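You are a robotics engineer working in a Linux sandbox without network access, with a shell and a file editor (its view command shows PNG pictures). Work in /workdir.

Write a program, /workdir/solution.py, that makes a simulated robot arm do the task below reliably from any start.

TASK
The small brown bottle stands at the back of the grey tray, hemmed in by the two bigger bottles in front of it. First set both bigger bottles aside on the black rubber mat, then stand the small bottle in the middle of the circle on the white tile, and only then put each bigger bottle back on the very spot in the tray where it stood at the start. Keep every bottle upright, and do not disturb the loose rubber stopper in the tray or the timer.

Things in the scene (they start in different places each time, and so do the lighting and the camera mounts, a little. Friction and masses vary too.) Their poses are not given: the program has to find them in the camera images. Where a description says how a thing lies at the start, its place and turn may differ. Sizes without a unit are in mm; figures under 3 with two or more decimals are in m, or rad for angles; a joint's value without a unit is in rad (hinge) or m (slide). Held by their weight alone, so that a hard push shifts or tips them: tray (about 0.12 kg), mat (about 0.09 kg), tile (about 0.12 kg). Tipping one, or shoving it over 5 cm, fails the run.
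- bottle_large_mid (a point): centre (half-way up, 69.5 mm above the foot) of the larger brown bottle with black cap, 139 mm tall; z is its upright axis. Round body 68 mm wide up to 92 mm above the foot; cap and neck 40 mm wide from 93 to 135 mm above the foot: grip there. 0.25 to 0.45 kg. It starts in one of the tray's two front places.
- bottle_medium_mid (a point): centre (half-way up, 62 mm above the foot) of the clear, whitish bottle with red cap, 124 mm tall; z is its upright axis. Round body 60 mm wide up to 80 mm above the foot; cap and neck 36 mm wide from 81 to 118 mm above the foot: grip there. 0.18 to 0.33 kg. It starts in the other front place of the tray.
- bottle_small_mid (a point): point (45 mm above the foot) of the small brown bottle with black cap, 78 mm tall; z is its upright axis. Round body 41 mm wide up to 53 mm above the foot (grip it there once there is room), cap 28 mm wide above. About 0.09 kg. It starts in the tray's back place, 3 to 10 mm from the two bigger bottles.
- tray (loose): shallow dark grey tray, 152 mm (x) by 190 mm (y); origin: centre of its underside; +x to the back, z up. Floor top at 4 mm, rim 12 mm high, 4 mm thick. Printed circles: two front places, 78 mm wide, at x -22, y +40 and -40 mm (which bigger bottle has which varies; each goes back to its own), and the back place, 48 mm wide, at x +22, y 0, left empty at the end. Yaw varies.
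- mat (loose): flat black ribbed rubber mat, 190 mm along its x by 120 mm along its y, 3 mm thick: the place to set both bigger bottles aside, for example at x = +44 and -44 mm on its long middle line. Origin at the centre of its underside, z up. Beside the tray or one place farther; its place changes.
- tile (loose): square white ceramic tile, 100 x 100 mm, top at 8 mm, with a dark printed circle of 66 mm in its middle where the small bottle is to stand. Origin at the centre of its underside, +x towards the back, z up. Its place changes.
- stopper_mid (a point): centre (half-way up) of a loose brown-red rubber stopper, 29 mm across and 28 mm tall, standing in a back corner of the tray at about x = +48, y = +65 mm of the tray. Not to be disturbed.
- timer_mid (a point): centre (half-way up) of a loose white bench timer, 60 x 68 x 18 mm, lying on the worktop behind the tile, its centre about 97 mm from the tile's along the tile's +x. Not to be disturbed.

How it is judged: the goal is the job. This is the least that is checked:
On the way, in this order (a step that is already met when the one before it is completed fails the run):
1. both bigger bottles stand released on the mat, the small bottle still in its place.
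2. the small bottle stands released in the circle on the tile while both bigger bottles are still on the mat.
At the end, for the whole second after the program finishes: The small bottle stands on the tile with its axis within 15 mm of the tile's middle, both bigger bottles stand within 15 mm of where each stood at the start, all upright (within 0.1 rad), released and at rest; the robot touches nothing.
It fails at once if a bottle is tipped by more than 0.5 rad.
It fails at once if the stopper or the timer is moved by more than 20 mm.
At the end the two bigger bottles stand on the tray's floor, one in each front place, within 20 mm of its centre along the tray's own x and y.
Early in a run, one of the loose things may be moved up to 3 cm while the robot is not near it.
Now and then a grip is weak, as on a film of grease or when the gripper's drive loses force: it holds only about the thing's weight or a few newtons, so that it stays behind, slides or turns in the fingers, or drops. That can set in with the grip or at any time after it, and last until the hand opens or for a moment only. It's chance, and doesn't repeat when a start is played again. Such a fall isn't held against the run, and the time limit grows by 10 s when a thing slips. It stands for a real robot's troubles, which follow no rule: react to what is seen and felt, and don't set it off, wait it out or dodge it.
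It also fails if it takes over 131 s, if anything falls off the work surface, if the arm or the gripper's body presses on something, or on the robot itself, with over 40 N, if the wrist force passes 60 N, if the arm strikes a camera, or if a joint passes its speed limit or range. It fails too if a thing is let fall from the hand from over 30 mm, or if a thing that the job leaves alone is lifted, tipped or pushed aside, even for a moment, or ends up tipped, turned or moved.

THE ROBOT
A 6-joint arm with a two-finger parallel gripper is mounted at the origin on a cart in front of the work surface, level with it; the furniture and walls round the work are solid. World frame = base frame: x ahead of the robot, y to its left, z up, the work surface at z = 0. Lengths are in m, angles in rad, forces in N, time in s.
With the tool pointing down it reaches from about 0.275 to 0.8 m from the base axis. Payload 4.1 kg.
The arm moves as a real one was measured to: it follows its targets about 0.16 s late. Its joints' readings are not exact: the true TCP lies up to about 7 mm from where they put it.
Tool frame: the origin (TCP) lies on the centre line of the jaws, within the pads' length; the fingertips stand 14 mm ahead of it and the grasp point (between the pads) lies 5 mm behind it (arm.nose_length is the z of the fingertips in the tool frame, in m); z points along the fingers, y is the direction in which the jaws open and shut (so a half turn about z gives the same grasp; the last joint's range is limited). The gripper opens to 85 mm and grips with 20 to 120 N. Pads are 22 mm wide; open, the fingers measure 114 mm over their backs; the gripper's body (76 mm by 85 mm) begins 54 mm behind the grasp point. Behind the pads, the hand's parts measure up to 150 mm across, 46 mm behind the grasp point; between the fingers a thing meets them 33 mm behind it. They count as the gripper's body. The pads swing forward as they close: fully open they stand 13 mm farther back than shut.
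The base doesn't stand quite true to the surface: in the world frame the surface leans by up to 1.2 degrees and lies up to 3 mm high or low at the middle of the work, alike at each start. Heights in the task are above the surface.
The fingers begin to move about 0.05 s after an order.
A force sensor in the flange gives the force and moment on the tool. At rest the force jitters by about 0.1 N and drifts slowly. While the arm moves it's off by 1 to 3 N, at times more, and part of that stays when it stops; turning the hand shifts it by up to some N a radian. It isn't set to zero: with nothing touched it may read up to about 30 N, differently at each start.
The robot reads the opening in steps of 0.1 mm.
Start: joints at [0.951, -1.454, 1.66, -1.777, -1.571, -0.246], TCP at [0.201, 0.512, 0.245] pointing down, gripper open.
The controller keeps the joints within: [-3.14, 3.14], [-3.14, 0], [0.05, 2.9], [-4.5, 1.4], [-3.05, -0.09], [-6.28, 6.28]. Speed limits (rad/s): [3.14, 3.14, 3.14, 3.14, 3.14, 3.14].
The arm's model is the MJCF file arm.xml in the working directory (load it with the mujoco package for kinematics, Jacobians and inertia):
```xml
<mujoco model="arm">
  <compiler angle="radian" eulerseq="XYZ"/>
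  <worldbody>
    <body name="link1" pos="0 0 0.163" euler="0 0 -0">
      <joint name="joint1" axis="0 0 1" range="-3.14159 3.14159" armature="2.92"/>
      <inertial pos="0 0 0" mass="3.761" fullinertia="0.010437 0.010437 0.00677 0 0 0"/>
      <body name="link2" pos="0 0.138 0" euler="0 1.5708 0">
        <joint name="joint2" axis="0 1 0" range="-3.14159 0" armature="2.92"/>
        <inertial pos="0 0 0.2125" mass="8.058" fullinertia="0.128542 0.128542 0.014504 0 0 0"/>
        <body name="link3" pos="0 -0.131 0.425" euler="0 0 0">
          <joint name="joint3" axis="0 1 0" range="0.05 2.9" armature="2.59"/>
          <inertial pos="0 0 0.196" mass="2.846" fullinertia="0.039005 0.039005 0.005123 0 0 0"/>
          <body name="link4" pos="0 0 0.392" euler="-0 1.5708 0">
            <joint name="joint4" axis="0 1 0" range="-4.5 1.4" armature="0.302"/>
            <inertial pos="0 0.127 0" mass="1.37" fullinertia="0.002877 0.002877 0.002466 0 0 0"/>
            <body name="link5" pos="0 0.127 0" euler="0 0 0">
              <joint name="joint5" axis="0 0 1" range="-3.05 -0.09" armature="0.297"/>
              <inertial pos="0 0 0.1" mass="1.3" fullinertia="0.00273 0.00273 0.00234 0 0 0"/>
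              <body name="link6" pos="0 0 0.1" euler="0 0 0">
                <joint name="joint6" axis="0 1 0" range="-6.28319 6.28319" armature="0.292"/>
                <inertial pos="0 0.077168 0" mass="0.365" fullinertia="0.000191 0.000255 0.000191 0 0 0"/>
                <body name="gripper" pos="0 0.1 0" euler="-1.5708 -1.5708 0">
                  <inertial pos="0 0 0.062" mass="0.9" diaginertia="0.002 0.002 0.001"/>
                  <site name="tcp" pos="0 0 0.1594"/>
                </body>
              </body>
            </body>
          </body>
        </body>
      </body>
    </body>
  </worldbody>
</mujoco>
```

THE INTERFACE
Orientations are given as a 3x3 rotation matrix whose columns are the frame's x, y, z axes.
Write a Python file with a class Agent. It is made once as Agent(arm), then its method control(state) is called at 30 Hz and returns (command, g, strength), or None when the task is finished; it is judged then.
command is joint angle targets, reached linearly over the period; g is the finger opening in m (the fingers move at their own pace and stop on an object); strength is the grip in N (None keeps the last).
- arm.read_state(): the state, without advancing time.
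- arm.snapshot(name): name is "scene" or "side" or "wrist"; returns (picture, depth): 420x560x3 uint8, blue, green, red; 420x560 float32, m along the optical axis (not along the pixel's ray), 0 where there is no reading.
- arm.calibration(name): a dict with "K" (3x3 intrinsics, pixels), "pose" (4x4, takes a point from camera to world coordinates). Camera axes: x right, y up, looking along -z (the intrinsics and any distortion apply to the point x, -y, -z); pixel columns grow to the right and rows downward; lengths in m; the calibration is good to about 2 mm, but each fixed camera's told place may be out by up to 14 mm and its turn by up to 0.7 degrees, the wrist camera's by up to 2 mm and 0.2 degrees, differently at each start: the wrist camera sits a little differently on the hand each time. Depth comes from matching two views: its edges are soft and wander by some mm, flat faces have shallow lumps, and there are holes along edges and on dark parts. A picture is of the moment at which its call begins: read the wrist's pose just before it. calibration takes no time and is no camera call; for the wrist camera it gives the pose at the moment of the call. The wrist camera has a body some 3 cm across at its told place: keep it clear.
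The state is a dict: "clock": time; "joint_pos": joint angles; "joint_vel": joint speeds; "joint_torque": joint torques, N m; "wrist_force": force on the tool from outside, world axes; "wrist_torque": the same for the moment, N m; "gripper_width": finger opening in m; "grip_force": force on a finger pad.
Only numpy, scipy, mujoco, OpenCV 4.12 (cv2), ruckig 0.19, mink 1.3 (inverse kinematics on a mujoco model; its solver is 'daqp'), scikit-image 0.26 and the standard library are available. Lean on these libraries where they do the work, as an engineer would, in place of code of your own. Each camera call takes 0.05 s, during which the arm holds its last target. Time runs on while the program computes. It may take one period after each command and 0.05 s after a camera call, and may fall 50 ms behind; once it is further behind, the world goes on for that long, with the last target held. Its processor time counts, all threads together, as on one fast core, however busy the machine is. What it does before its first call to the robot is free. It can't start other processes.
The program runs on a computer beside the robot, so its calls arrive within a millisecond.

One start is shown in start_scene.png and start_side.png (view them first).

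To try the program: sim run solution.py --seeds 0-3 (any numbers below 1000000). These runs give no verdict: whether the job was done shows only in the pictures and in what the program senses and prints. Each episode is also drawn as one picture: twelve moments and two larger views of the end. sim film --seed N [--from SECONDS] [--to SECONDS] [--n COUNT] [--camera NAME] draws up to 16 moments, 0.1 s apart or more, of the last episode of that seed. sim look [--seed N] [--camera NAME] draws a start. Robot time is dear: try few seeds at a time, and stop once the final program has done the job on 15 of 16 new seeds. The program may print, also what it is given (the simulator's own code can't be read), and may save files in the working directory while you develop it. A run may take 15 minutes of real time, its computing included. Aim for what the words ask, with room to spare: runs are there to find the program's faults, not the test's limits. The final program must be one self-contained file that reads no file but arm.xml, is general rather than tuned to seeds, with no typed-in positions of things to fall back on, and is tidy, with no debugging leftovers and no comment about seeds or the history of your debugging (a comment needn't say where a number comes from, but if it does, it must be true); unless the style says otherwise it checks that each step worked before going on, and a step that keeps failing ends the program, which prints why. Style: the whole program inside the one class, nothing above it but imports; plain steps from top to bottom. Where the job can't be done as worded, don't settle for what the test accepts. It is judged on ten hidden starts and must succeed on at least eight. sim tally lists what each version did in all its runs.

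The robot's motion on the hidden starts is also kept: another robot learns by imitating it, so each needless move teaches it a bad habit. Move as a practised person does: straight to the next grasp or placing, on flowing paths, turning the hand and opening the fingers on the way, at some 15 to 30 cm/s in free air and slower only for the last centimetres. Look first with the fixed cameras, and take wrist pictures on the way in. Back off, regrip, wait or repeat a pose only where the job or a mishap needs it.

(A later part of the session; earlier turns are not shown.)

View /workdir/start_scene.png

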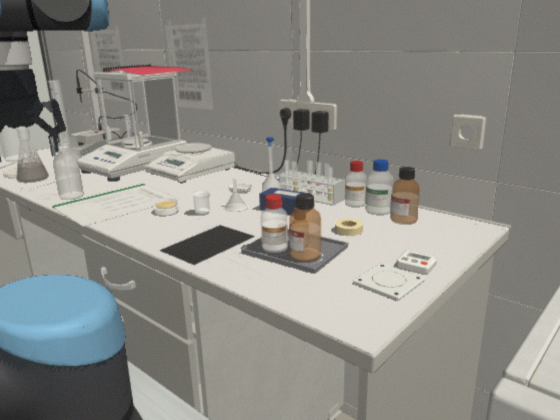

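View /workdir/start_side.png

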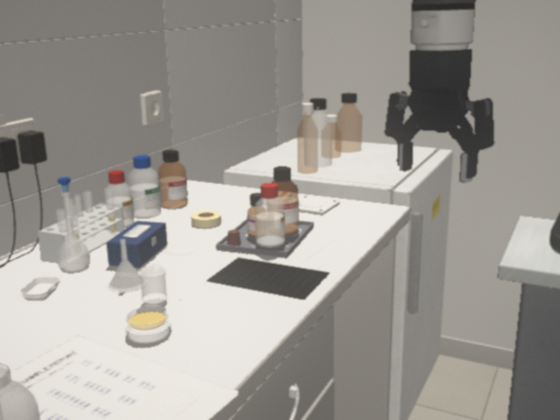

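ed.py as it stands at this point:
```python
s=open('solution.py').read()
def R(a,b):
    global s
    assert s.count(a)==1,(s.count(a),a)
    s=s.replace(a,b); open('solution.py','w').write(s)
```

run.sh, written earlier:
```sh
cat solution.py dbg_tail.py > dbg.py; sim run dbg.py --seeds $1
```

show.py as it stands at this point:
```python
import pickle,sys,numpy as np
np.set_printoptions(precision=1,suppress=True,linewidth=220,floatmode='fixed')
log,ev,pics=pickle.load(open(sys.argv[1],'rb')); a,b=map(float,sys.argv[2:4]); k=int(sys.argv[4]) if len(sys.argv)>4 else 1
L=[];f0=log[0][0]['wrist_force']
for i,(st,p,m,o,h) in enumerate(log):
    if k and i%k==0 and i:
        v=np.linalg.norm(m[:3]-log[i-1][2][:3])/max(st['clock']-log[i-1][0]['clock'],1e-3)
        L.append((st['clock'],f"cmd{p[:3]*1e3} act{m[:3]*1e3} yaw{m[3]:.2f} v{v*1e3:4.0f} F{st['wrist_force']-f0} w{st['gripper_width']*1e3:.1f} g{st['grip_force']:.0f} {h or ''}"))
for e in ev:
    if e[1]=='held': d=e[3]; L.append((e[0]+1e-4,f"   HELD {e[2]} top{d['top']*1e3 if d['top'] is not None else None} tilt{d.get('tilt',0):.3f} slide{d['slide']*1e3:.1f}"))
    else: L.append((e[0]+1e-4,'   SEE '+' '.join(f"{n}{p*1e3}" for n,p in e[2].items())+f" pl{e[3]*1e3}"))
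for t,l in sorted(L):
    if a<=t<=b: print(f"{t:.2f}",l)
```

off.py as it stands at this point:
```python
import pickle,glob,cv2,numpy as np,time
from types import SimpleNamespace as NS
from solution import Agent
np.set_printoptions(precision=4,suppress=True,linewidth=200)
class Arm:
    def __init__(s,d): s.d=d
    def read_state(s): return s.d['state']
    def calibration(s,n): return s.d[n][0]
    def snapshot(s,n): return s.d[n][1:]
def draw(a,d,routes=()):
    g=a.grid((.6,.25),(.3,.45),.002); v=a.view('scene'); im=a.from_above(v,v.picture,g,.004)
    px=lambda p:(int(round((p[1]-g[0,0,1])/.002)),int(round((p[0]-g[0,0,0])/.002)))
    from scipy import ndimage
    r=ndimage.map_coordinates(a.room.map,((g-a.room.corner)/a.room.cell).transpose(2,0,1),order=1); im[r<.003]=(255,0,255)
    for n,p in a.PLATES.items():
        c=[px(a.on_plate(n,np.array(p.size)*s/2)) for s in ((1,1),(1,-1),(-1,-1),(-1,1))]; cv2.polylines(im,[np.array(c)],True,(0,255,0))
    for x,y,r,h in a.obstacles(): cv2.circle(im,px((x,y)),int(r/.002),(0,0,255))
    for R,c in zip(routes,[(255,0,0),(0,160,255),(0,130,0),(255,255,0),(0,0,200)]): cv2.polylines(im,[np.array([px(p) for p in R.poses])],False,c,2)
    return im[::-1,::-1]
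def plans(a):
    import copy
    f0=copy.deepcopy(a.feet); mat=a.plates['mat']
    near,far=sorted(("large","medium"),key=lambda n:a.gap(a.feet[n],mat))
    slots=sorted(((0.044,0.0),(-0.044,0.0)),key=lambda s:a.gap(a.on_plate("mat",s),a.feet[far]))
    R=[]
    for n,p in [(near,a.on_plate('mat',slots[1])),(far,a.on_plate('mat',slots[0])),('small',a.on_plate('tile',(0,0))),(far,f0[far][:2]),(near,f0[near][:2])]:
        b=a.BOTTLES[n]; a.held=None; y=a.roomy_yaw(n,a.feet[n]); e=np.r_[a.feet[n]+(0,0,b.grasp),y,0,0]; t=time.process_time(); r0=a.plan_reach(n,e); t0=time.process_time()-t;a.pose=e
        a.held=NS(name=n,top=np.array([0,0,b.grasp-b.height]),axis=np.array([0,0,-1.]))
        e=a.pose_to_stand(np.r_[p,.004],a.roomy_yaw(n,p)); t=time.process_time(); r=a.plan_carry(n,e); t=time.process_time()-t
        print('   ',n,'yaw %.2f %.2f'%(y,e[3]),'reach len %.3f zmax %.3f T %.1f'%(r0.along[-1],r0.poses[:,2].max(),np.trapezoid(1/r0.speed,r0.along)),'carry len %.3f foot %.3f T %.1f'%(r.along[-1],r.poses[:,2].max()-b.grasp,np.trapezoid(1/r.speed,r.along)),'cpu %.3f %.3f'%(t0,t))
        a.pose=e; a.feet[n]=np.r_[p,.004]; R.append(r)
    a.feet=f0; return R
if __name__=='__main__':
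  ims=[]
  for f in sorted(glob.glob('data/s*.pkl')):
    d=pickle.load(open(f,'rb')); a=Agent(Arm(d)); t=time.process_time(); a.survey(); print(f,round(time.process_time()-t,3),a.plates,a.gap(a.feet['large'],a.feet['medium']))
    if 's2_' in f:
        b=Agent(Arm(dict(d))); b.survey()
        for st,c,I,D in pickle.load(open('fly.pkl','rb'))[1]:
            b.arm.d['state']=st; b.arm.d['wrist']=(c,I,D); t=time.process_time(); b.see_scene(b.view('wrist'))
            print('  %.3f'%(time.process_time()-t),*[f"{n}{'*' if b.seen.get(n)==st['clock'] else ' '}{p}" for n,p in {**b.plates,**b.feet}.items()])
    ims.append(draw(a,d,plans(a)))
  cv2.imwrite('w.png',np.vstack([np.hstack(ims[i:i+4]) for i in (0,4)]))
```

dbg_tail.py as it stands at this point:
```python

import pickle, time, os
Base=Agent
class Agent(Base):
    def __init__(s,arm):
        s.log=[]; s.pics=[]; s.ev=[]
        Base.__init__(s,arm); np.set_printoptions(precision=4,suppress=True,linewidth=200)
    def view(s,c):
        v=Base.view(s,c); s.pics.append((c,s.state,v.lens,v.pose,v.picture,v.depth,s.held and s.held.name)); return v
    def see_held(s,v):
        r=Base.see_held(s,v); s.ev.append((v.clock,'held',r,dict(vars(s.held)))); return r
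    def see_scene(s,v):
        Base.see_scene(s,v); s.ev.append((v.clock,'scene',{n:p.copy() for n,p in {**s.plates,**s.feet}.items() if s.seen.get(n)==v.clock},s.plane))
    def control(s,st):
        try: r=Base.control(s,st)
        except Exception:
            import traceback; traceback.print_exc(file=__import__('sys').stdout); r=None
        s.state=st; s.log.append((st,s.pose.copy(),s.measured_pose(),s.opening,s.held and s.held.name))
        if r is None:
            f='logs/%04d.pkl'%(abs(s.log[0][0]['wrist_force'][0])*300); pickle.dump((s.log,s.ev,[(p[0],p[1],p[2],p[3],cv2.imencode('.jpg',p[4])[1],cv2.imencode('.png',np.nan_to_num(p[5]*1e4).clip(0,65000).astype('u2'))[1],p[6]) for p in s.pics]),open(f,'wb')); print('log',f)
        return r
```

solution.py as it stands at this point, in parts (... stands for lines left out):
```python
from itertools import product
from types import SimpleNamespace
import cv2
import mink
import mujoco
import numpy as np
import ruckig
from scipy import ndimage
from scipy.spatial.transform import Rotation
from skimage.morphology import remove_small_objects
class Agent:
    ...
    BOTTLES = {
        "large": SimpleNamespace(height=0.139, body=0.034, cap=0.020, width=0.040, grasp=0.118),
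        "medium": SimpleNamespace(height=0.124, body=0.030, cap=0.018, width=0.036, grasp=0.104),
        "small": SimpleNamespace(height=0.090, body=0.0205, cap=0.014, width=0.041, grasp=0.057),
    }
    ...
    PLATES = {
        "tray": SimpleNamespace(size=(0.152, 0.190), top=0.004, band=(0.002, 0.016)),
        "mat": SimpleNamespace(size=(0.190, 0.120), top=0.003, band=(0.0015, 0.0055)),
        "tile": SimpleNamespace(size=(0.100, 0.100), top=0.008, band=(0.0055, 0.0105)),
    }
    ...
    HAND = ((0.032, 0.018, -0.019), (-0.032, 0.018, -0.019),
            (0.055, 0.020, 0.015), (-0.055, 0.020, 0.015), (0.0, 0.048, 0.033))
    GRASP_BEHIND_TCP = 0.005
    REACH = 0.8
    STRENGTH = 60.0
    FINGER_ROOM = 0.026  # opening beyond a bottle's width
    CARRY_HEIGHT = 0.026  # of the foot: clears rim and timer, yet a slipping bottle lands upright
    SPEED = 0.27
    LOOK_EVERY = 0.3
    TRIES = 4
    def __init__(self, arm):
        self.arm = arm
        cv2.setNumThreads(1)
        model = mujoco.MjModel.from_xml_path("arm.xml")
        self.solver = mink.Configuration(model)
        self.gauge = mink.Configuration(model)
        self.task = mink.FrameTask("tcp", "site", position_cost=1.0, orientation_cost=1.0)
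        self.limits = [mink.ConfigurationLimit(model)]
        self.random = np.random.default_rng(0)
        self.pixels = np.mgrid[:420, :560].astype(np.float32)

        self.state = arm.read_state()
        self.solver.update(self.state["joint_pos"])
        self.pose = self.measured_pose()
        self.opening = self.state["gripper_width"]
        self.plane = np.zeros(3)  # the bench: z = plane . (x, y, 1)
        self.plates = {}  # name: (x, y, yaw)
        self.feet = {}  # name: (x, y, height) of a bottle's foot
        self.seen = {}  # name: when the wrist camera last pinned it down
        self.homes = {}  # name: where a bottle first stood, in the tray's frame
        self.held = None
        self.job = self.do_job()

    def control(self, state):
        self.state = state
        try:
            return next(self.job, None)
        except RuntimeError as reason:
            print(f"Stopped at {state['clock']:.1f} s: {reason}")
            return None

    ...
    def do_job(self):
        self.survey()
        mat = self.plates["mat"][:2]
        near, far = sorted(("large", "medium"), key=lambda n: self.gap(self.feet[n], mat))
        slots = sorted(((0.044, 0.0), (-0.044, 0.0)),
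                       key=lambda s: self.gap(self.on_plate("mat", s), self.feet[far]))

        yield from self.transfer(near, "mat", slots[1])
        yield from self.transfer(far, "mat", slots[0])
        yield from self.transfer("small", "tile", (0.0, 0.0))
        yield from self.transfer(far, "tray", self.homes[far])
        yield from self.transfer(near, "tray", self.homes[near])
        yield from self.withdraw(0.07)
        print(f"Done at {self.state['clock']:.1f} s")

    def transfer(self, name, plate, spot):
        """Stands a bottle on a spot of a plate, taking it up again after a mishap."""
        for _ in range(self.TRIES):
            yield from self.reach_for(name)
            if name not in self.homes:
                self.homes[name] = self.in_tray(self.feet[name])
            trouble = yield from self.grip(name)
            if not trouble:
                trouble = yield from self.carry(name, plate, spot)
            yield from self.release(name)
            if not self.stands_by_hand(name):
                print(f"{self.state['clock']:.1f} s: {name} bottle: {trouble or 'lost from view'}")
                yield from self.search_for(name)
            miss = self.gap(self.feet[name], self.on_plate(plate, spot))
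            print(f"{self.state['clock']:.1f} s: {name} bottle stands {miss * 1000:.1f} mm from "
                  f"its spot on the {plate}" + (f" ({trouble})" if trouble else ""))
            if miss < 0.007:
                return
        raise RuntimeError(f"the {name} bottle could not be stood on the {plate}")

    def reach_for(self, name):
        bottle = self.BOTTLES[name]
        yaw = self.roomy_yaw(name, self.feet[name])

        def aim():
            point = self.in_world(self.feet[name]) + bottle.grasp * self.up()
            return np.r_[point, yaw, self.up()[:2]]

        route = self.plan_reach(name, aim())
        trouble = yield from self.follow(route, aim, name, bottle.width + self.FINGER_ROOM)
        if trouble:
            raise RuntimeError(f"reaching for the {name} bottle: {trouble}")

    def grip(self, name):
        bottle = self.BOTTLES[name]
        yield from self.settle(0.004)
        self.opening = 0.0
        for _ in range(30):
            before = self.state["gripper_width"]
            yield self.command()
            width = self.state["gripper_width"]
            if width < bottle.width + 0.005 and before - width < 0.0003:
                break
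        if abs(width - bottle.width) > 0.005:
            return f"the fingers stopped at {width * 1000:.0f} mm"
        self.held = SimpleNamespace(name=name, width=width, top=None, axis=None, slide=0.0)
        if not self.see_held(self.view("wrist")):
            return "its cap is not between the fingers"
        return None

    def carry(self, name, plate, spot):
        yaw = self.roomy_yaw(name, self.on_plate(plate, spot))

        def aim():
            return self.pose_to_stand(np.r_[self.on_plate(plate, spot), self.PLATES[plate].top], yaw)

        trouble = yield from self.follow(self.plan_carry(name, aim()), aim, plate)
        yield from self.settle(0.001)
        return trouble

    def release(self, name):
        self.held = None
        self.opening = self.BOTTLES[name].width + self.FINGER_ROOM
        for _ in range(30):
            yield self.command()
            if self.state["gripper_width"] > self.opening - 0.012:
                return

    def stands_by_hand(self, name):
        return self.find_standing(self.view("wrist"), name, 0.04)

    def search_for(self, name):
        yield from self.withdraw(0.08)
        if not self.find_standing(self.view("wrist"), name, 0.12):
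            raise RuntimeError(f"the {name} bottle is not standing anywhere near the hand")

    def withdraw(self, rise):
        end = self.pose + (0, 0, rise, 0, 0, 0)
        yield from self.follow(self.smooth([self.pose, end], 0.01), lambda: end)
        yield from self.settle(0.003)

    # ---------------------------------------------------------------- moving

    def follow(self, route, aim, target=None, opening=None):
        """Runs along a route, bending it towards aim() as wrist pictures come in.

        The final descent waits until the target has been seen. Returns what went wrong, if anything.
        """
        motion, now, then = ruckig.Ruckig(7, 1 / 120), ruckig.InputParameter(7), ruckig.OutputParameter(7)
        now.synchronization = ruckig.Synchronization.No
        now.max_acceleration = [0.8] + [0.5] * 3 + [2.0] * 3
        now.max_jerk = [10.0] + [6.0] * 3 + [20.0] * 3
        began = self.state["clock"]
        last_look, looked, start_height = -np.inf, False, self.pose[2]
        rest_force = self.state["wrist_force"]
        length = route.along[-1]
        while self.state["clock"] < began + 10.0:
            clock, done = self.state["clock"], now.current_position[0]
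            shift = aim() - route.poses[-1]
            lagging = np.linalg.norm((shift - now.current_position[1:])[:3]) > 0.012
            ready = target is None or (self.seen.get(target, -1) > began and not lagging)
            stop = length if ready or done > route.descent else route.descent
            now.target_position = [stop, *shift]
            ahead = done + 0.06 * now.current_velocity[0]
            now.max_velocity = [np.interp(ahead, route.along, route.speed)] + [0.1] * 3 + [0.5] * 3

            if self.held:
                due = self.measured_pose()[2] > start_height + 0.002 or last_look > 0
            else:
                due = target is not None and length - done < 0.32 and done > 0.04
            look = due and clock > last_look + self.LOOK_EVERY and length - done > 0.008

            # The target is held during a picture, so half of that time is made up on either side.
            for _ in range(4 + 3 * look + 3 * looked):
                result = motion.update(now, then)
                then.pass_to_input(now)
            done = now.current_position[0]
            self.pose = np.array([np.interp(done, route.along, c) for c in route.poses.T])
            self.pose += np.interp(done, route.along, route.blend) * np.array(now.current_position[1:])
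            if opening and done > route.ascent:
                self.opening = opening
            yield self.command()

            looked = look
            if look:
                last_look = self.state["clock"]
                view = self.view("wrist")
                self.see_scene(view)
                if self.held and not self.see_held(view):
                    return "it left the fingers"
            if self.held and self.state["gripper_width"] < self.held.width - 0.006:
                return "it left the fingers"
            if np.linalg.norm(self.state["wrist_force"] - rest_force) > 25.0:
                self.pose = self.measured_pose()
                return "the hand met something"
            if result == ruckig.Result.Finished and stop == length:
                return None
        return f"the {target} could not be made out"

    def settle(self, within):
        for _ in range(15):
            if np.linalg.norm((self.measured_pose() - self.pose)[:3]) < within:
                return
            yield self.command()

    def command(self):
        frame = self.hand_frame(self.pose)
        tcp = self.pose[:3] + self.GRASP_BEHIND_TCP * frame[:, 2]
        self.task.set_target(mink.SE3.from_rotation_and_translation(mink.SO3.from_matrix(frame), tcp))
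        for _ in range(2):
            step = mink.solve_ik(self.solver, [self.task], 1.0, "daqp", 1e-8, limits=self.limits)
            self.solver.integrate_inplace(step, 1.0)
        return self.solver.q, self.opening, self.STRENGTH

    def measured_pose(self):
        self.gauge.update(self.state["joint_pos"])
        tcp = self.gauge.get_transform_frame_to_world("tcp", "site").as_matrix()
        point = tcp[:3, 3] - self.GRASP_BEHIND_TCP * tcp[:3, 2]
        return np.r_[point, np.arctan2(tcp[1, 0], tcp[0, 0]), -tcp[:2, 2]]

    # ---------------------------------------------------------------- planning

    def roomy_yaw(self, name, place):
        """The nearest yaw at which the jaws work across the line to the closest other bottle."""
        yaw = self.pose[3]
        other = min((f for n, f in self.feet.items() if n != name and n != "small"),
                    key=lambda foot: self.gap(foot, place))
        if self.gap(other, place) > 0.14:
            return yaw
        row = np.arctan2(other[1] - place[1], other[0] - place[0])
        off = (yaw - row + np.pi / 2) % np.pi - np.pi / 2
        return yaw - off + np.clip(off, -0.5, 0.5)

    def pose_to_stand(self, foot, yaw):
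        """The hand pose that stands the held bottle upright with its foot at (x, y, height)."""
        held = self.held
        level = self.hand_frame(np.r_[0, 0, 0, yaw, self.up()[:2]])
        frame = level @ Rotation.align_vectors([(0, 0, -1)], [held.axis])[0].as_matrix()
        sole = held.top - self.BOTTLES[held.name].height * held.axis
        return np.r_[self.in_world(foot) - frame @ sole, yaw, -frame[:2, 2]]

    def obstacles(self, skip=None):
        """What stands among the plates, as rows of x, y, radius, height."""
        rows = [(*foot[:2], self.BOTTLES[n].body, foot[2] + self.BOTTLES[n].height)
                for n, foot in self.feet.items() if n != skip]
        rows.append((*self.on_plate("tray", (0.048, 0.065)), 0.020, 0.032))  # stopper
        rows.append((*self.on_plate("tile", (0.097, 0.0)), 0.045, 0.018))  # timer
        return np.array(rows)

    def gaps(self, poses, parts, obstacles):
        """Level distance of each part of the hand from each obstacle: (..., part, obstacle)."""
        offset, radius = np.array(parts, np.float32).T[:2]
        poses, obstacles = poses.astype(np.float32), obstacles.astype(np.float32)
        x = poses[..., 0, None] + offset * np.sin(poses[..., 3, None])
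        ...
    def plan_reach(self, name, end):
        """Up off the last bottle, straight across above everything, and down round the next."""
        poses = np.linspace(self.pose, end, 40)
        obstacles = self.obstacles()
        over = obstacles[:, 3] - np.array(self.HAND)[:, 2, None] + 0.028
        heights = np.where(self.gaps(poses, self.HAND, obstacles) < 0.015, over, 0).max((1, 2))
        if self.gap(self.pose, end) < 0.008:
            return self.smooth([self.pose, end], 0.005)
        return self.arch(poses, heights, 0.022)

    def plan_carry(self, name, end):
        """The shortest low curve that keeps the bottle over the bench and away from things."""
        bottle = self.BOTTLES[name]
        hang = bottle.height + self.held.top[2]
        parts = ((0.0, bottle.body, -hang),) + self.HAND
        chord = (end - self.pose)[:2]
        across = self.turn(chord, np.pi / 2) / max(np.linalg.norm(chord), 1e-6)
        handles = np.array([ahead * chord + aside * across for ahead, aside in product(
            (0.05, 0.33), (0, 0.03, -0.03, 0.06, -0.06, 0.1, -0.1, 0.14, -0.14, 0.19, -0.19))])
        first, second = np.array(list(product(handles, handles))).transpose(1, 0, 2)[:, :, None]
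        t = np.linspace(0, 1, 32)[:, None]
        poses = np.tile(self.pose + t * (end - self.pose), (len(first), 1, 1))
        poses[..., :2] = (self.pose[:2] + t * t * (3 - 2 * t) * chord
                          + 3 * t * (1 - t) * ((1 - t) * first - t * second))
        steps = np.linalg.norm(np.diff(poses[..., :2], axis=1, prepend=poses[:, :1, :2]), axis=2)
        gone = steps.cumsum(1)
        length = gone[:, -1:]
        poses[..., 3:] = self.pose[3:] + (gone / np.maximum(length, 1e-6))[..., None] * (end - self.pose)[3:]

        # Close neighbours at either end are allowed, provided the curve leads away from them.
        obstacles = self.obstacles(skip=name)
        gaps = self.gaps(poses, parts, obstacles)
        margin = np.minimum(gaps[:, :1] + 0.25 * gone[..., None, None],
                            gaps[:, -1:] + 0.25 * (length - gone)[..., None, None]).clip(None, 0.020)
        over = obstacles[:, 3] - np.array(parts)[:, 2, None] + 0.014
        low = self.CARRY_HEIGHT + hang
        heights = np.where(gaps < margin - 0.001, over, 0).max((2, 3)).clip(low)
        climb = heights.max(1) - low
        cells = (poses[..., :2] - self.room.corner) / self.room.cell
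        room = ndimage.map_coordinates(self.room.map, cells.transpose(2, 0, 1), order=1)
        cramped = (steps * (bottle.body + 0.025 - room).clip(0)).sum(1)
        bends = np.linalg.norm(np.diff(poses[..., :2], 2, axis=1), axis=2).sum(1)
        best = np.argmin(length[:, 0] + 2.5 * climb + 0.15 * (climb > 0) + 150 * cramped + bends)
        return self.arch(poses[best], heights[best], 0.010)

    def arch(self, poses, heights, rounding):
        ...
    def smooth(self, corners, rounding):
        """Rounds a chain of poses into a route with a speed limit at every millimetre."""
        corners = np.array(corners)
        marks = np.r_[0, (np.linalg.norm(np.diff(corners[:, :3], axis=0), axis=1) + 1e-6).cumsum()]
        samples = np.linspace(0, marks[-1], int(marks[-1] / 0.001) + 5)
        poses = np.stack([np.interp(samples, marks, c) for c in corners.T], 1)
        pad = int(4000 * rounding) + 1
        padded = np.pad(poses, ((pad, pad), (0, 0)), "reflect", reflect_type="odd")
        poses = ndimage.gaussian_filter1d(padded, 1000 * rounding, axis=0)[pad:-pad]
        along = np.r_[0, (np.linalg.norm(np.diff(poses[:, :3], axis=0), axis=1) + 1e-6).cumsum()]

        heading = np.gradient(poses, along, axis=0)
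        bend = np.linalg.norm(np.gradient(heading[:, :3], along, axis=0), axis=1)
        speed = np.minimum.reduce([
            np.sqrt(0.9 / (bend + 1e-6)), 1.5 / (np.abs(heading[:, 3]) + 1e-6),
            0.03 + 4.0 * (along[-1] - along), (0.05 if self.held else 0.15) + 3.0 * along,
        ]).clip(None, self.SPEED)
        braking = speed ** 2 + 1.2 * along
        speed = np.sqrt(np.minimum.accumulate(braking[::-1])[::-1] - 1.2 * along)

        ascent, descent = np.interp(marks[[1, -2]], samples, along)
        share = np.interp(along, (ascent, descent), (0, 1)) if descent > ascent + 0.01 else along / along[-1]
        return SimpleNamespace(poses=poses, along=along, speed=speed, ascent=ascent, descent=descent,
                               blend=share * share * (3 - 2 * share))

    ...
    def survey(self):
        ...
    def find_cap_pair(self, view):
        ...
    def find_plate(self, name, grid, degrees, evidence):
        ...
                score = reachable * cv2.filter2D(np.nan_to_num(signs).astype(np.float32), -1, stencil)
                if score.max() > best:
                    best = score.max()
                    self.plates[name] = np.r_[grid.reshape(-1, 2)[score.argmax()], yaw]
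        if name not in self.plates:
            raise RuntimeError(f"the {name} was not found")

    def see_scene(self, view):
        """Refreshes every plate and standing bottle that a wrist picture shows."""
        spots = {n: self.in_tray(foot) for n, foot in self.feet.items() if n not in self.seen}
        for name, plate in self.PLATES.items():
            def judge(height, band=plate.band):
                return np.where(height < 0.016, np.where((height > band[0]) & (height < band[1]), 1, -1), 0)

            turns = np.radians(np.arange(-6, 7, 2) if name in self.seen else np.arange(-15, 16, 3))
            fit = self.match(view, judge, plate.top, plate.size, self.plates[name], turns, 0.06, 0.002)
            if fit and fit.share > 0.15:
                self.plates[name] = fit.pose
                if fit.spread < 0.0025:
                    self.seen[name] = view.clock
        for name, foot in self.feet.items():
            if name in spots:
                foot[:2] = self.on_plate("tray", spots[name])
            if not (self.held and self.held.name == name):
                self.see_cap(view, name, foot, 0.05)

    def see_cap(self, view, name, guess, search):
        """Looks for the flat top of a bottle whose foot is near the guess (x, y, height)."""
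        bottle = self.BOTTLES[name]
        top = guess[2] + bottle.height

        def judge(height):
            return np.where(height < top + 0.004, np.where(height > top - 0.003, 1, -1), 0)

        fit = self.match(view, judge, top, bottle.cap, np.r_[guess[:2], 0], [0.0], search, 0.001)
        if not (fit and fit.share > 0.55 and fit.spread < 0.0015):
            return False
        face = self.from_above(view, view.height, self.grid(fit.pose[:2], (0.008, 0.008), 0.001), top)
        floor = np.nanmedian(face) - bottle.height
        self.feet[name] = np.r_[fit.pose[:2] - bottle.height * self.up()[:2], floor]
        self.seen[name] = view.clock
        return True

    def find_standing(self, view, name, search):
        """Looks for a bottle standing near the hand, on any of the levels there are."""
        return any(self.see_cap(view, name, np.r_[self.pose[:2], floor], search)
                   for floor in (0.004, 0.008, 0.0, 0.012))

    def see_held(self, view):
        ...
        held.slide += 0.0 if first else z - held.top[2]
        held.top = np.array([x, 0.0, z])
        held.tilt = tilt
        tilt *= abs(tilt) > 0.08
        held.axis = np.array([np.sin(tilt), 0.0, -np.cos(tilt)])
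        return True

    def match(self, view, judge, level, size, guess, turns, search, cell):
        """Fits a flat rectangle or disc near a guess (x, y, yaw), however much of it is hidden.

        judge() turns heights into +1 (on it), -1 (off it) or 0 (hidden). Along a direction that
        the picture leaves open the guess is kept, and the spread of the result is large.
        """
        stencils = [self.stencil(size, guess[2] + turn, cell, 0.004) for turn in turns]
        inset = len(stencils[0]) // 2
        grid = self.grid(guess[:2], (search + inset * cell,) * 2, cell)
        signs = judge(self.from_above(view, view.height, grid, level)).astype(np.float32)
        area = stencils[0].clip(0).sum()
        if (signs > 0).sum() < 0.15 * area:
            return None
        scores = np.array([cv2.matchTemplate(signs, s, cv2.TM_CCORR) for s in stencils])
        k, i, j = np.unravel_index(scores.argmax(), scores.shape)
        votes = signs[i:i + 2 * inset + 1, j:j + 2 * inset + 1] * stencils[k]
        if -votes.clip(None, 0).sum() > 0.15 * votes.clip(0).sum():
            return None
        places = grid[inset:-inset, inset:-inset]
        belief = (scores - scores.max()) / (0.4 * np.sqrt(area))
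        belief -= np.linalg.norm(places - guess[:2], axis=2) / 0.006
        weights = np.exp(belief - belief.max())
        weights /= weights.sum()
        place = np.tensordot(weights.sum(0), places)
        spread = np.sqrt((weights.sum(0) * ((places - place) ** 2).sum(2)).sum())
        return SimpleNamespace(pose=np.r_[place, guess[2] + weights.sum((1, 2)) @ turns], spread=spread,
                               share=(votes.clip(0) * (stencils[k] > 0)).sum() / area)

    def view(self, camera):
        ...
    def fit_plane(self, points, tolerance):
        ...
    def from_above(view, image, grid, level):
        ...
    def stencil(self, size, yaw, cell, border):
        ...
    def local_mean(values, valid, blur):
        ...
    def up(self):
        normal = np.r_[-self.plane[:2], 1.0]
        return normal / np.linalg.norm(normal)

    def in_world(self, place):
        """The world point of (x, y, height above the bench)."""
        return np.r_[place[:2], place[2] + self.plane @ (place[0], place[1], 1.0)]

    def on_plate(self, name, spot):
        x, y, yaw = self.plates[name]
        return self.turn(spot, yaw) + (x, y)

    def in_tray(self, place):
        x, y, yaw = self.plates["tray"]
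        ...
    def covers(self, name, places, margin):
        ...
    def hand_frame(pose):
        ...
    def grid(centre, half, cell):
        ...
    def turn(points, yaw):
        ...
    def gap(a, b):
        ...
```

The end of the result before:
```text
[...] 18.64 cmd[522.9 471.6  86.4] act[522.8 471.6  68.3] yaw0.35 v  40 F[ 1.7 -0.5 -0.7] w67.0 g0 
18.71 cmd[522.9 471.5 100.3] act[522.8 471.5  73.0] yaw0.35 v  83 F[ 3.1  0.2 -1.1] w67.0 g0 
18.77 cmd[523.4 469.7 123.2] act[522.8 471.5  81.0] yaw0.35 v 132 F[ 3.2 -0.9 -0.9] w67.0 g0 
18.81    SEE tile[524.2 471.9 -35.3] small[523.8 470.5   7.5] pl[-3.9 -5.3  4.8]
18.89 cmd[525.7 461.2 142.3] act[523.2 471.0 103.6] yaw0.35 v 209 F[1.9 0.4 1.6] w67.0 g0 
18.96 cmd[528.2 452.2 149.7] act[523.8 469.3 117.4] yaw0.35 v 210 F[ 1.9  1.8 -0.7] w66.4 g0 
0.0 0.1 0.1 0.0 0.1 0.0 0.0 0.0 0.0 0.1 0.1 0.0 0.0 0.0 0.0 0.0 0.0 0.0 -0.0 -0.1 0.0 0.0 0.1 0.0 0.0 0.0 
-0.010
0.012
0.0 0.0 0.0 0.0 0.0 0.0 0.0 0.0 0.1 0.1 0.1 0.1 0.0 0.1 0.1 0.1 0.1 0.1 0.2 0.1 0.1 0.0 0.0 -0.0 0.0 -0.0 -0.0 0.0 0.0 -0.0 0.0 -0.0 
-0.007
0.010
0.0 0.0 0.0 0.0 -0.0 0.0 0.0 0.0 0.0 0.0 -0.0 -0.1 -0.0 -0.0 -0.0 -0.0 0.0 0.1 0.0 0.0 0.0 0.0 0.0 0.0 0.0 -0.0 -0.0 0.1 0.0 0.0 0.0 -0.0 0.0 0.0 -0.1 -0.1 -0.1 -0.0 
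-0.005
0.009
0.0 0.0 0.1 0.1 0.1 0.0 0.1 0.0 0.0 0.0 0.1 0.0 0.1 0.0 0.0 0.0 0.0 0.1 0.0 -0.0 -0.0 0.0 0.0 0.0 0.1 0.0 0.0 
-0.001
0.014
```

```bash
cd /workdir; python - <<'E'
s=open('solution.py').read()
a=s.index("    def transfer(self"); b=s.index("    def settle(self")
s=s[:a]+'''    def transfer(self, name, plate, spot):
        """Stands a bottle on a spot of a plate, taking it up again after a mishap."""
        for _ in range(self.TRIES):
            yield from self.reach_for(name)
            self.homes.setdefault(name, self.in_tray(self.feet[name]))
            trouble = yield from self.grip(name)
            if not trouble:
                trouble = yield from self.carry(name, plate, spot)
            if trouble:
                self.say(f"{name} bottle: {trouble}")
                yield from self.put_down(name)
            yield from self.release(name)
            if trouble:
                yield from self.pause(0.3)
            if not self.see_cap(self.view("wrist"), name, self.under_hand(), 0.03):
                yield from self.search_for(name)
            miss = self.gap(self.feet[name], self.on_plate(plate, spot))
            self.say(f"the {name} bottle stands {miss * 1000:.1f} mm from its spot on the {plate}")
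            if miss < 0.007 and name not in self.leaning:
                return
        raise RuntimeError(f"the {name} bottle could not be stood on the {plate}")

    def reach_for(self, name):
        bottle = self.BOTTLES[name]
        yaw = self.roomy_yaw(name, self.feet[name])

        def aim():
            axis = self.leaning.get(name, self.up())
            return np.r_[self.in_world(self.feet[name]) + bottle.grasp * axis, yaw, axis[:2]]

        if np.linalg.norm((aim() - self.pose)[:3]) < 0.002:
            return
        target = None if name in self.leaning else name
        trouble = yield from self.follow(self.plan_reach(name, aim()), aim, target,
                                         bottle.width + self.FINGER_ROOM)
        if trouble:
            raise RuntimeError(f"reaching for the {name} bottle: {trouble}")

    def grip(self, name):
        bottle = self.BOTTLES[name]
        yield from self.settle(0.004)
        self.opening = 0.0
        for _ in range(30):
            before = self.state["gripper_width"]
            yield self.command()
            width = self.state["gripper_width"]
            if width < bottle.width + 0.005 and before - width < 0.0003:
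                break
        if abs(width - bottle.width) > 0.005:
            return f"the fingers stopped at {width * 1000:.0f} mm"
        self.leaning.pop(name, None)
        self.held = SimpleNamespace(name=name, width=width)
        if not self.see_held(self.view("wrist")):
            self.held = None
            return "its cap is not between the fingers"
        self.held.gripped_top, self.held.gripped_tilt = self.held.top, self.held.tilt
        return self.grip_trouble()

    def grip_trouble(self):
        held = self.held
        if self.state["gripper_width"] < held.width - 0.004:
            return "it left the fingers"
        if self.state["grip_force"] < 0.3 * self.STRENGTH:
            return "the grip lost its force"
        if np.linalg.norm(held.top - held.gripped_top) > 0.002:
            return "it slid in the fingers"
        if abs(held.tilt - held.gripped_tilt) > 0.06:
            return "it turned in the fingers"
        return None

    def carry(self, name, plate, spot):
        yaw = self.roomy_yaw(name, self.on_plate(plate, spot))

        def aim():
            return self.pose_to_stand(np.r_[self.on_plate(plate, spot), self.PLATES[plate].top], yaw)

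        trouble = yield from self.follow(self.plan_carry(name, aim()), aim, plate, watch=self.grip_trouble)
        if not trouble:
            yield from self.settle(0.001)
        return trouble

    def put_down(self, name):
        """Lowers a badly held bottle on to the nearest level spot, unless it is down already."""
        yield from self.settle(0.004)
        if not (self.held and self.see_held(self.view("wrist"))):
            return
        foot = self.held_foot()
        if foot[2] < self.ground(foot[None, :2], self.BOTTLES[name].body).max() + 0.002:
            return
        spot, yaw = self.level_spot(name, foot), self.pose[3]

        def aim():
            return self.pose_to_stand(spot, yaw)

        above = aim()
        above[2] = max(above[2], self.pose[2])
        yield from self.follow(self.smooth([self.pose, above, aim()], 0.004), aim)
        yield from self.settle(0.001)

    def release(self, name):
        self.held = None
        self.opening = self.BOTTLES[name].width + self.FINGER_ROOM
        for _ in range(30):
            yield self.command()
            if self.state["gripper_width"] > self.opening - 0.012:
                return

    def search_for(self, name):
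        """Rises for a wider view of a bottle that does not stand where it was let go."""
        for rise in (0.08, 0.08):
            yield from self.withdraw(rise)
            view = self.view("wrist")
            self.see_scene(view, skip=name)
            if self.see_stray(view, name):
                return
        raise RuntimeError(f"the {name} bottle is not standing anywhere near the hand")

    def withdraw(self, rise):
        end = self.pose + np.r_[-rise * self.hand_frame(self.pose)[:, 2], 0, 0, 0]
        yield from self.follow(self.smooth([self.pose, end], 0.01), lambda: end)
        yield from self.settle(0.003)

    def say(self, text):
        print(f"{self.state['clock']:5.1f} s: {text}")

    # ---------------------------------------------------------------- moving

    def follow(self, route, aim, target=None, opening=None, watch=None):
        """Runs along a route, bending it towards aim() as wrist pictures come in.

        It passes the route's gate only once the target has been seen, and brakes when watch()
        reports trouble. Returns what went wrong, if anything.
        """
        tick = 1 / 120
        bender, bend, bent = ruckig.Ruckig(6, tick), ruckig.InputParameter(6), ruckig.OutputParameter(6)
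        bend.synchronization = ruckig.Synchronization.No
        bend.max_velocity = [0.1] * 3 + [0.5] * 3
        bend.max_acceleration = [0.5] * 3 + [2.0] * 3
        bend.max_jerk = [6.0] * 3 + [20.0] * 3
        began, rest_force, start_height = self.state["clock"], self.state["wrist_force"], self.pose[2]
        length, done, speed = route.along[-1], 0.0, 0.0
        last_look, looked, trouble = -np.inf, False, None
        while self.state["clock"] < began + 10.0:
            if not trouble:
                bend.target_position = aim() - route.poses[-1]
            unbent = np.linalg.norm(np.subtract(bend.target_position, bend.current_position)[:3])
            seen = target is None or self.seen.get(target, -1) > began
            stop = length if done > route.gate or (seen and unbent < 0.01) else route.gate

            if self.held:
                due = last_look > 0 or abs(self.measured_pose()[2] - start_height) > 0.002
            else:
                due = target is not None and length - done < 0.32 and done > min(0.04, route.gate / 2)
            interval = self.LOOK_EVERY if seen or route.gate - done > 0.05 else self.LOOK_EVERY / 3
            look = due and self.state["clock"] > last_look + interval and length - done > 0.008 and not trouble

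            # The target is held during a picture, so half of that time is made up on either side.
            for _ in range(4 + 3 * look + 3 * looked):
                allowed = min(np.interp(done, route.along, route.speed), np.sqrt(1.6 * (stop - done)))
                speed = max(speed - 2.5 * tick, 0) if trouble else min(speed + 0.8 * tick, allowed)
                done = min(done + speed * tick, stop)
                bender.update(bend, bent)
                bent.pass_to_input(bend)
            self.pose = np.array([np.interp(done, route.along, c) for c in route.poses.T])
            self.pose += np.interp(done, route.along, route.blend) * np.array(bend.current_position)
            if opening and done > route.ascent:
                self.opening = opening
            yield self.command()

            looked = look
            if look:
                last_look = self.state["clock"]
                view = self.view("wrist")
                if self.held and not self.see_held(view):
                    trouble = "it left the fingers"
                self.see_scene(view)
            trouble = trouble or (watch and watch())
            if np.linalg.norm(self.state["wrist_force"] - rest_force) > 25.0:
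                self.pose = self.measured_pose()
                return "the hand met something"
            if speed == 0 if trouble else done == length and unbent < 0.0002:
                return trouble
        return f"the {target} could not be made out"

    def pause(self, seconds):
        for _ in range(round(30 * seconds)):
            yield self.command()

'''+s[b:]
a=s.index("    def find_standing("); b=s.index("    def match(self")
s=s[:a]+'''    def see_stray(self, view, name):
        """Looks near the hand for the top of a bottle, which may be leaning on an edge."""
        bottle = self.BOTTLES[name]
        points = view.points[(view.height > bottle.height - 0.014) & (view.height < bottle.height + 0.018)]
        points = points[np.linalg.norm(points[:, :2] - self.pose[:2], axis=1) < 0.16]
        for x, y, radius, _ in self.obstacles(skip=name)[:2]:
            points = points[np.hypot(points[:, 0] - x, points[:, 1] - y) > radius + 0.003]
        points = points[ndimage.sum_labels(1, 0) >= 0] if False else points
        if len(points) < 100:
            return False
        face = self.fit_plane(points, 0.001)
        top = points[np.abs(points[:, 2] - points[:, :2] @ face[:2] - face[2]) < 0.0015, :2]
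        top = top[np.linalg.norm(top - np.median(top, axis=0), axis=1) < 1.3 * bottle.cap]
        axis = np.r_[-face[:2], 1.0] / np.hypot(1.0, np.hypot(*face[:2]))
        if len(top) < 80 or axis[2] < np.cos(0.45):
            return False
        centre, radius = cv2.minEnclosingCircle(top)
        if abs(radius - bottle.cap) > 0.005:
            return False
        if axis @ self.up() < np.cos(0.04):
            self.leaning[name] = axis
        foot = np.r_[centre, face @ (*centre, 1.0)] - bottle.height * self.leaning.get(name, self.up())
        self.feet[name] = self.on_bench(foot)
        return True

    def see_held(self, view):
        """Measures the top of the held bottle, and its turn between the pads, in the hand's frame."""
        held, bottle = self.held, self.BOTTLES[self.held.name]
        points = view.points[(view.depth > 0.05) & (view.depth < 0.22)][::2]
        points = (points - view.hand[:3]) @ self.hand_frame(view.hand)
        points = points[(np.abs(points[:, 1]) < 0.6 * bottle.cap) & (np.abs(points[:, 0]) < 0.035)
                        & (points[:, 2] > -0.042) & (points[:, 2] < 0.022)]
        middle = points[np.abs(points[:, 0]) < 0.6 * bottle.cap]
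        if len(middle) < 40:
            return False
        face = self.fit_plane(middle, 0.001)
        if abs(face[0]) > 0.6:
            return False
        top = points[np.abs(points[:, 2] - points[:, :2] @ face[:2] - face[2]) < 0.0015]
        x = np.percentile(top[:, 0], (2, 98)).mean()
        held.top = np.array([x, 0.0, face[2] + face[0] * x])
        held.tilt = np.arctan(face[0])
        tilt = held.tilt if abs(held.tilt) > 0.04 else 0.0
        held.axis = np.array([np.sin(tilt), 0.0, -np.cos(tilt)])
        held.sole = held.top - bottle.height * held.axis
        return True

'''.replace("        points = points[ndimage.sum_labels(1, 0) >= 0] if False else points\n","")+s[b:]
open('solution.py','w').write(s)
from ed import R
R('''        sole = held.top - self.BOTTLES[held.name].height * held.axis
        return np.r_[self.in_world(foot) - frame @ sole, yaw, -frame[:2, 2]]
''','''        return np.r_[self.in_world(foot) - frame @ held.sole - (0, 0, 0.0004), yaw, -frame[:2, 2]]

    def level_spot(self, name, foot):
        """The nearest place (x, y, height) where a bottle stands level and clear of everything."""
        radius = self.BOTTLES[name].body
        places = self.grid(foot[:2], (0.08, 0.08), 0.004).reshape(-1, 2)
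        ground = self.ground(places, radius + 0.002)
        others = self.obstacles(skip=name)
        way = np.linspace(foot[:2], places, 6)
        gaps = (np.linalg.norm(way[:, :, None] - others[:, :2], axis=3) - others[:, 2] - radius).min(2)
        fit = (np.ptp(ground, axis=1) == 0) & (gaps.min(0) >= min(0.008, gaps[0, 0] - 0.001))
        fit &= self.room_at(places) > radius
        best = np.argmin(np.linalg.norm(places - foot[:2], axis=1) + ~fit)
        return np.r_[places[best], ground[best].max()]

    def ground(self, places, radius):
        """The heights of whatever lies under points round the rim of a foot at each place."""
        angles = np.linspace(0, 2 * np.pi, 16, endpoint=False)
        rim = places[:, None] + radius * np.c_[np.cos(angles), np.sin(angles)]
        heights = np.zeros(rim.shape[:2])
        for name, plate in self.PLATES.items():
            heights[self.covers(name, rim, 0.0)] = plate.top
        on_floor = self.covers("tray", rim, -0.004).all(1, keepdims=True)
        heights[self.covers("tray", rim, 0.0) & ~on_floor] = 0.012
        return heights

    def room_at(self, places):
        """How far places are from clutter and from the edge of the bench."""
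        cells = (places - self.room.corner) / self.room.cell
        return ndimage.map_coordinates(self.room.map, np.moveaxis(cells, -1, 0), order=1)
''')
R('''        cells = (poses[..., :2] - self.room.corner) / self.room.cell
        room = ndimage.map_coordinates(self.room.map, cells.transpose(2, 0, 1), order=1)
        cramped = (steps * (bottle.body + 0.025 - room).clip(0)).sum(1)
''','''        cramped = (steps * (bottle.body + 0.02 - self.room_at(poses[..., :2])).clip(0)).sum(1)
''')
R("hang = bottle.height + self.held.top[2]","hang = self.held.sole[2]")
R("        self.held = None\n        self.job","        self.leaning = {}  # name: the axis of a bottle that came to rest on an edge\n        self.held = None\n        self.job")
R('''            print(f"Stopped at {state['clock']:.1f} s: {reason}")''','''            self.say(f"giving up: {reason}")''')
R('''print(f"Done at {self.state['clock']:.1f} s")''','self.say("done")')
R("def see_scene(self, view):","def see_scene(self, view, skip=None):")
R("            if not (self.held and self.held.name == name):\n","            if name != skip and name not in self.leaning and not (self.held and self.held.name == name):\n")
R('''        face = self.from_above(view, view.height, self.grid(fit.pose[:2], (0.008, 0.008), 0.001), top)
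        floor = np.nanmedian(face) - bottle.height
        self.feet[name] = np.r_[fit.pose[:2] - bottle.height * self.up()[:2], floor]
''','''        patch = self.grid(fit.pose[:2], (0.6 * bottle.cap,) * 2, 0.001)
        heights = self.from_above(view, view.height, patch, top)
        on = np.abs(heights - top) < 0.005
        face = self.fit_plane(np.c_[patch[on], heights[on]], 0.001)
        if np.hypot(*face[:2]) > 0.04:
            return False
        floor = face @ (*fit.pose[:2], 1.0) - bottle.height
        self.feet[name] = np.r_[fit.pose[:2] - bottle.height * self.up()[:2], floor]
''')
R('''    def on_plate(self''','''    def on_bench(self, point):
        """The (x, y, height above the bench) of a world point."""
        return np.r_[point[:2], point[2] - self.plane @ (point[0], point[1], 1.0)]

    def under_hand(self):
        return np.r_[self.pose[:2], self.ground(self.pose[None, :2], 0.0).max()]

    def held_foot(self):
        pose = self.measured_pose()
        return self.on_bench(pose[:3] + self.hand_frame(pose) @ self.held.sole)

    def on_plate(self''')
R('''[:, 2, None] + 0.028
''','''[:, 2, None] + 0.034
''')
R('''        if self.gap(self.pose, end) < 0.008:
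            return self.smooth([self.pose, end], 0.005)
        return self.arch(poses, heights, 0.022)
''','''        if self.gap(self.pose, end) < 0.008:
            return self.smooth([self.pose, end], 0.005)
        route = self.arch(poses, heights, 0.022)
        bottle = self.BOTTLES[name]
        route.gate = max(route.gate, route.along[-1] - (bottle.height - bottle.grasp + 0.019 + 0.012))
        return route
''')
R("ascent=ascent, descent=descent,","ascent=ascent, gate=descent,")
R('''        if np.linalg.norm((aim() - self.pose)[:3]) < 0.002:
            return
        target = None if name in self.leaning else name
''','''        if np.linalg.norm((aim() - self.pose)[:3]) < 0.002:
            return
        target = name if self.gap(self.pose, aim()) > 0.008 and name not in self.leaning else None
''')
R("TRIES = 4","TRIES = 5")
E
sed -i 's/def see_scene(s,v):/def see_scene(s,v,skip=None):/; s/Base.see_scene(s,v)/Base.see_scene(s,v,skip)/' dbg_tail.py
python - <<'E'
s=open('show.py').read()
s=s.replace("top{d['top']*1e3 if d['top'] is not None else None}","top{d.get('top',np.zeros(3))*1e3}").replace("slide{d['slide']*1e3:.1f}","slide{np.linalg.norm(d.get('top',0)-d.get('gripped_top',d.get('top',0)))*1e3:.1f}")
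open('show.py','w').write(s)
s=open('off.py').read()
s=s.replace("axis=np.array([0,0,-1.]))","axis=np.array([0,0,-1.]),sole=np.array([0,0,b.grasp]))")
open('off.py','w').write(s)
E
python off.py | grep -c yaw; rm logs/*; sh run.sh 6-13 | grep -v drawn
```

```text
40
seed 6: ran (27.27 s, 0.55 s of it while the program computed)
  peaks (forces smoothed over 0.04 s; joint_speed as a share of its limit): {'wrist_N': 12.29, 'joint_speed': 0.45}
  printed:
      5.4 s: the large bottle stands 0.8 mm from its spot on the mat
     10.1 s: the medium bottle stands 1.0 mm from its spot on the mat
     15.5 s: the small bottle stands 1.2 mm from its spot on the tile
     20.4 s: the medium bottle stands 0.8 mm from its spot on the tray
     24.7 s: the large bottle stands 0.9 mm from its spot on the tray
     25.6 s: done
    log logs/1662.pkl
seed 7: ran (29.97 s, 0.62 s of it while the program computed)
  peaks (forces smoothed over 0.04 s; joint_speed as a share of its limit): {'wrist_N': 7.02, 'joint_speed': 0.4}
  printed:
      5.9 s: the large bottle stands 1.5 mm from its spot on the mat
     11.9 s: the medium bottle stands 1.0 mm from its spot on the mat
     16.8 s: the small bottle stands 1.5 mm from its spot on the tile
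     21.9 s: the medium bottle stands 0.7 mm from its spot on the tray
     27.4 s: the large bottle stands 1.1 mm from its spot on the tray
     28.3 s: done
    log logs/0948.pkl
seed 8: ran (27.24 s, 0.62 s of it while the program computed)
  peaks (forces smoothed over 0.04 s; joint_speed as a share of its limit): {'wrist_N': 6.6, 'joint_speed': 0.25}
  printed:
      5.5 s: the large bottle stands 0.9 mm from its spot on the mat
     10.2 s: the medium bottle stands 0.7 mm from its spot on the mat
     14.8 s: the small bottle stands 1.2 mm from its spot on the tile
     20.1 s: the medium bottle stands 0.8 mm from its spot on the tray
     24.7 s: the large bottle stands 0.9 mm from its spot on the tray
     25.6 s: done
    log logs/0107.pkl
seed 9: ran (30.23 s, 0.78 s of it while the program computed)
  peaks (forces smoothed over 0.04 s; joint_speed as a share of its limit): {'wrist_N': 7.93, 'joint_speed': 0.33}
  printed:
      6.0 s: the medium bottle stands 1.0 mm from its spot on the mat
     11.8 s: the large bottle stands 1.1 mm from its spot on the mat
     16.9 s: the small bottle stands 0.7 mm from its spot on the tile
     21.8 s: the large bottle stands 0.7 mm from its spot on the tray
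     27.5 s: the medium bottle stands 1.0 mm from its spot on the tray
     28.4 s: done
    log logs/1714.pkl
seed 10: ran (30.28 s, 0.68 s of it while the program computed)
  peaks (forces smoothed over 0.04 s; joint_speed as a share of its limit): {'wrist_N': 7.44, 'joint_speed': 0.37}
  printed:
      6.0 s: the medium bottle stands 1.0 mm from its spot on the mat
     11.9 s: the large bottle stands 1.0 mm from its spot on the mat
     17.0 s: the small bottle stands 1.6 mm from its spot on the tile
     22.0 s: the large bottle stands 0.6 mm from its spot on the tray
     27.6 s: the medium bottle stands 0.9 mm from its spot on the tray
     28.5 s: done
    log logs/1193.pkl
seed 11: ran (25.97 s, 0.47 s of it while the program computed)
  peaks (forces smoothed over 0.04 s; joint_speed as a share of its limit): {'wrist_N': 8.83, 'joint_speed': 0.3}
  printed:
      5.2 s: the medium bottle stands 0.7 mm from its spot on the mat
      9.7 s: the large bottle stands 0.4 mm from its spot on the mat
     14.1 s: the small bottle stands 1.4 mm from its spot on the tile
     19.2 s: the large bottle stands 0.6 mm from its spot on the tray
     23.5 s: the medium bottle stands 0.8 mm from its spot on the tray
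     24.4 s: done
    log logs/2625.pkl
seed 12: ran (31.91 s, 0.53 s of it while the program computed)
  peaks (forces smoothed over 0.04 s; joint_speed as a share of its limit): {'wrist_N': 5.92, 'joint_speed': 0.37}
  printed:
      6.4 s: the medium bottle stands 0.4 mm from its spot on the mat
     12.8 s: the large bottle stands 0.9 mm from its spot on the mat
     18.0 s: the small bottle stands 0.5 mm from its spot on the tile
     23.4 s: the large bottle stands 1.3 mm from its spot on the tray
     29.4 s: the medium bottle stands 1.0 mm from its spot on the tray
     30.3 s: done
    log logs/1536.pkl
seed 13: ran (29.44 s, 0.54 s of it while the program computed)
  peaks (forces smoothed over 0.04 s; joint_speed as a share of its limit): {'wrist_N': 6.83, 'joint_speed': 0.39}
  printed:
      6.1 s: the medium bottle stands 0.7 mm from its spot on the mat
     11.7 s: the large bottle stands 0.7 mm from its spot on the mat
     16.5 s: the small bottle stands 0.8 mm from its spot on the tile
     21.5 s: the large bottle stands 0.9 mm from its spot on the tray
     26.9 s: the medium bottle stands 0.7 mm from its spot on the tray
     27.8 s: done
    log logs/0975.pkl
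8 run
```

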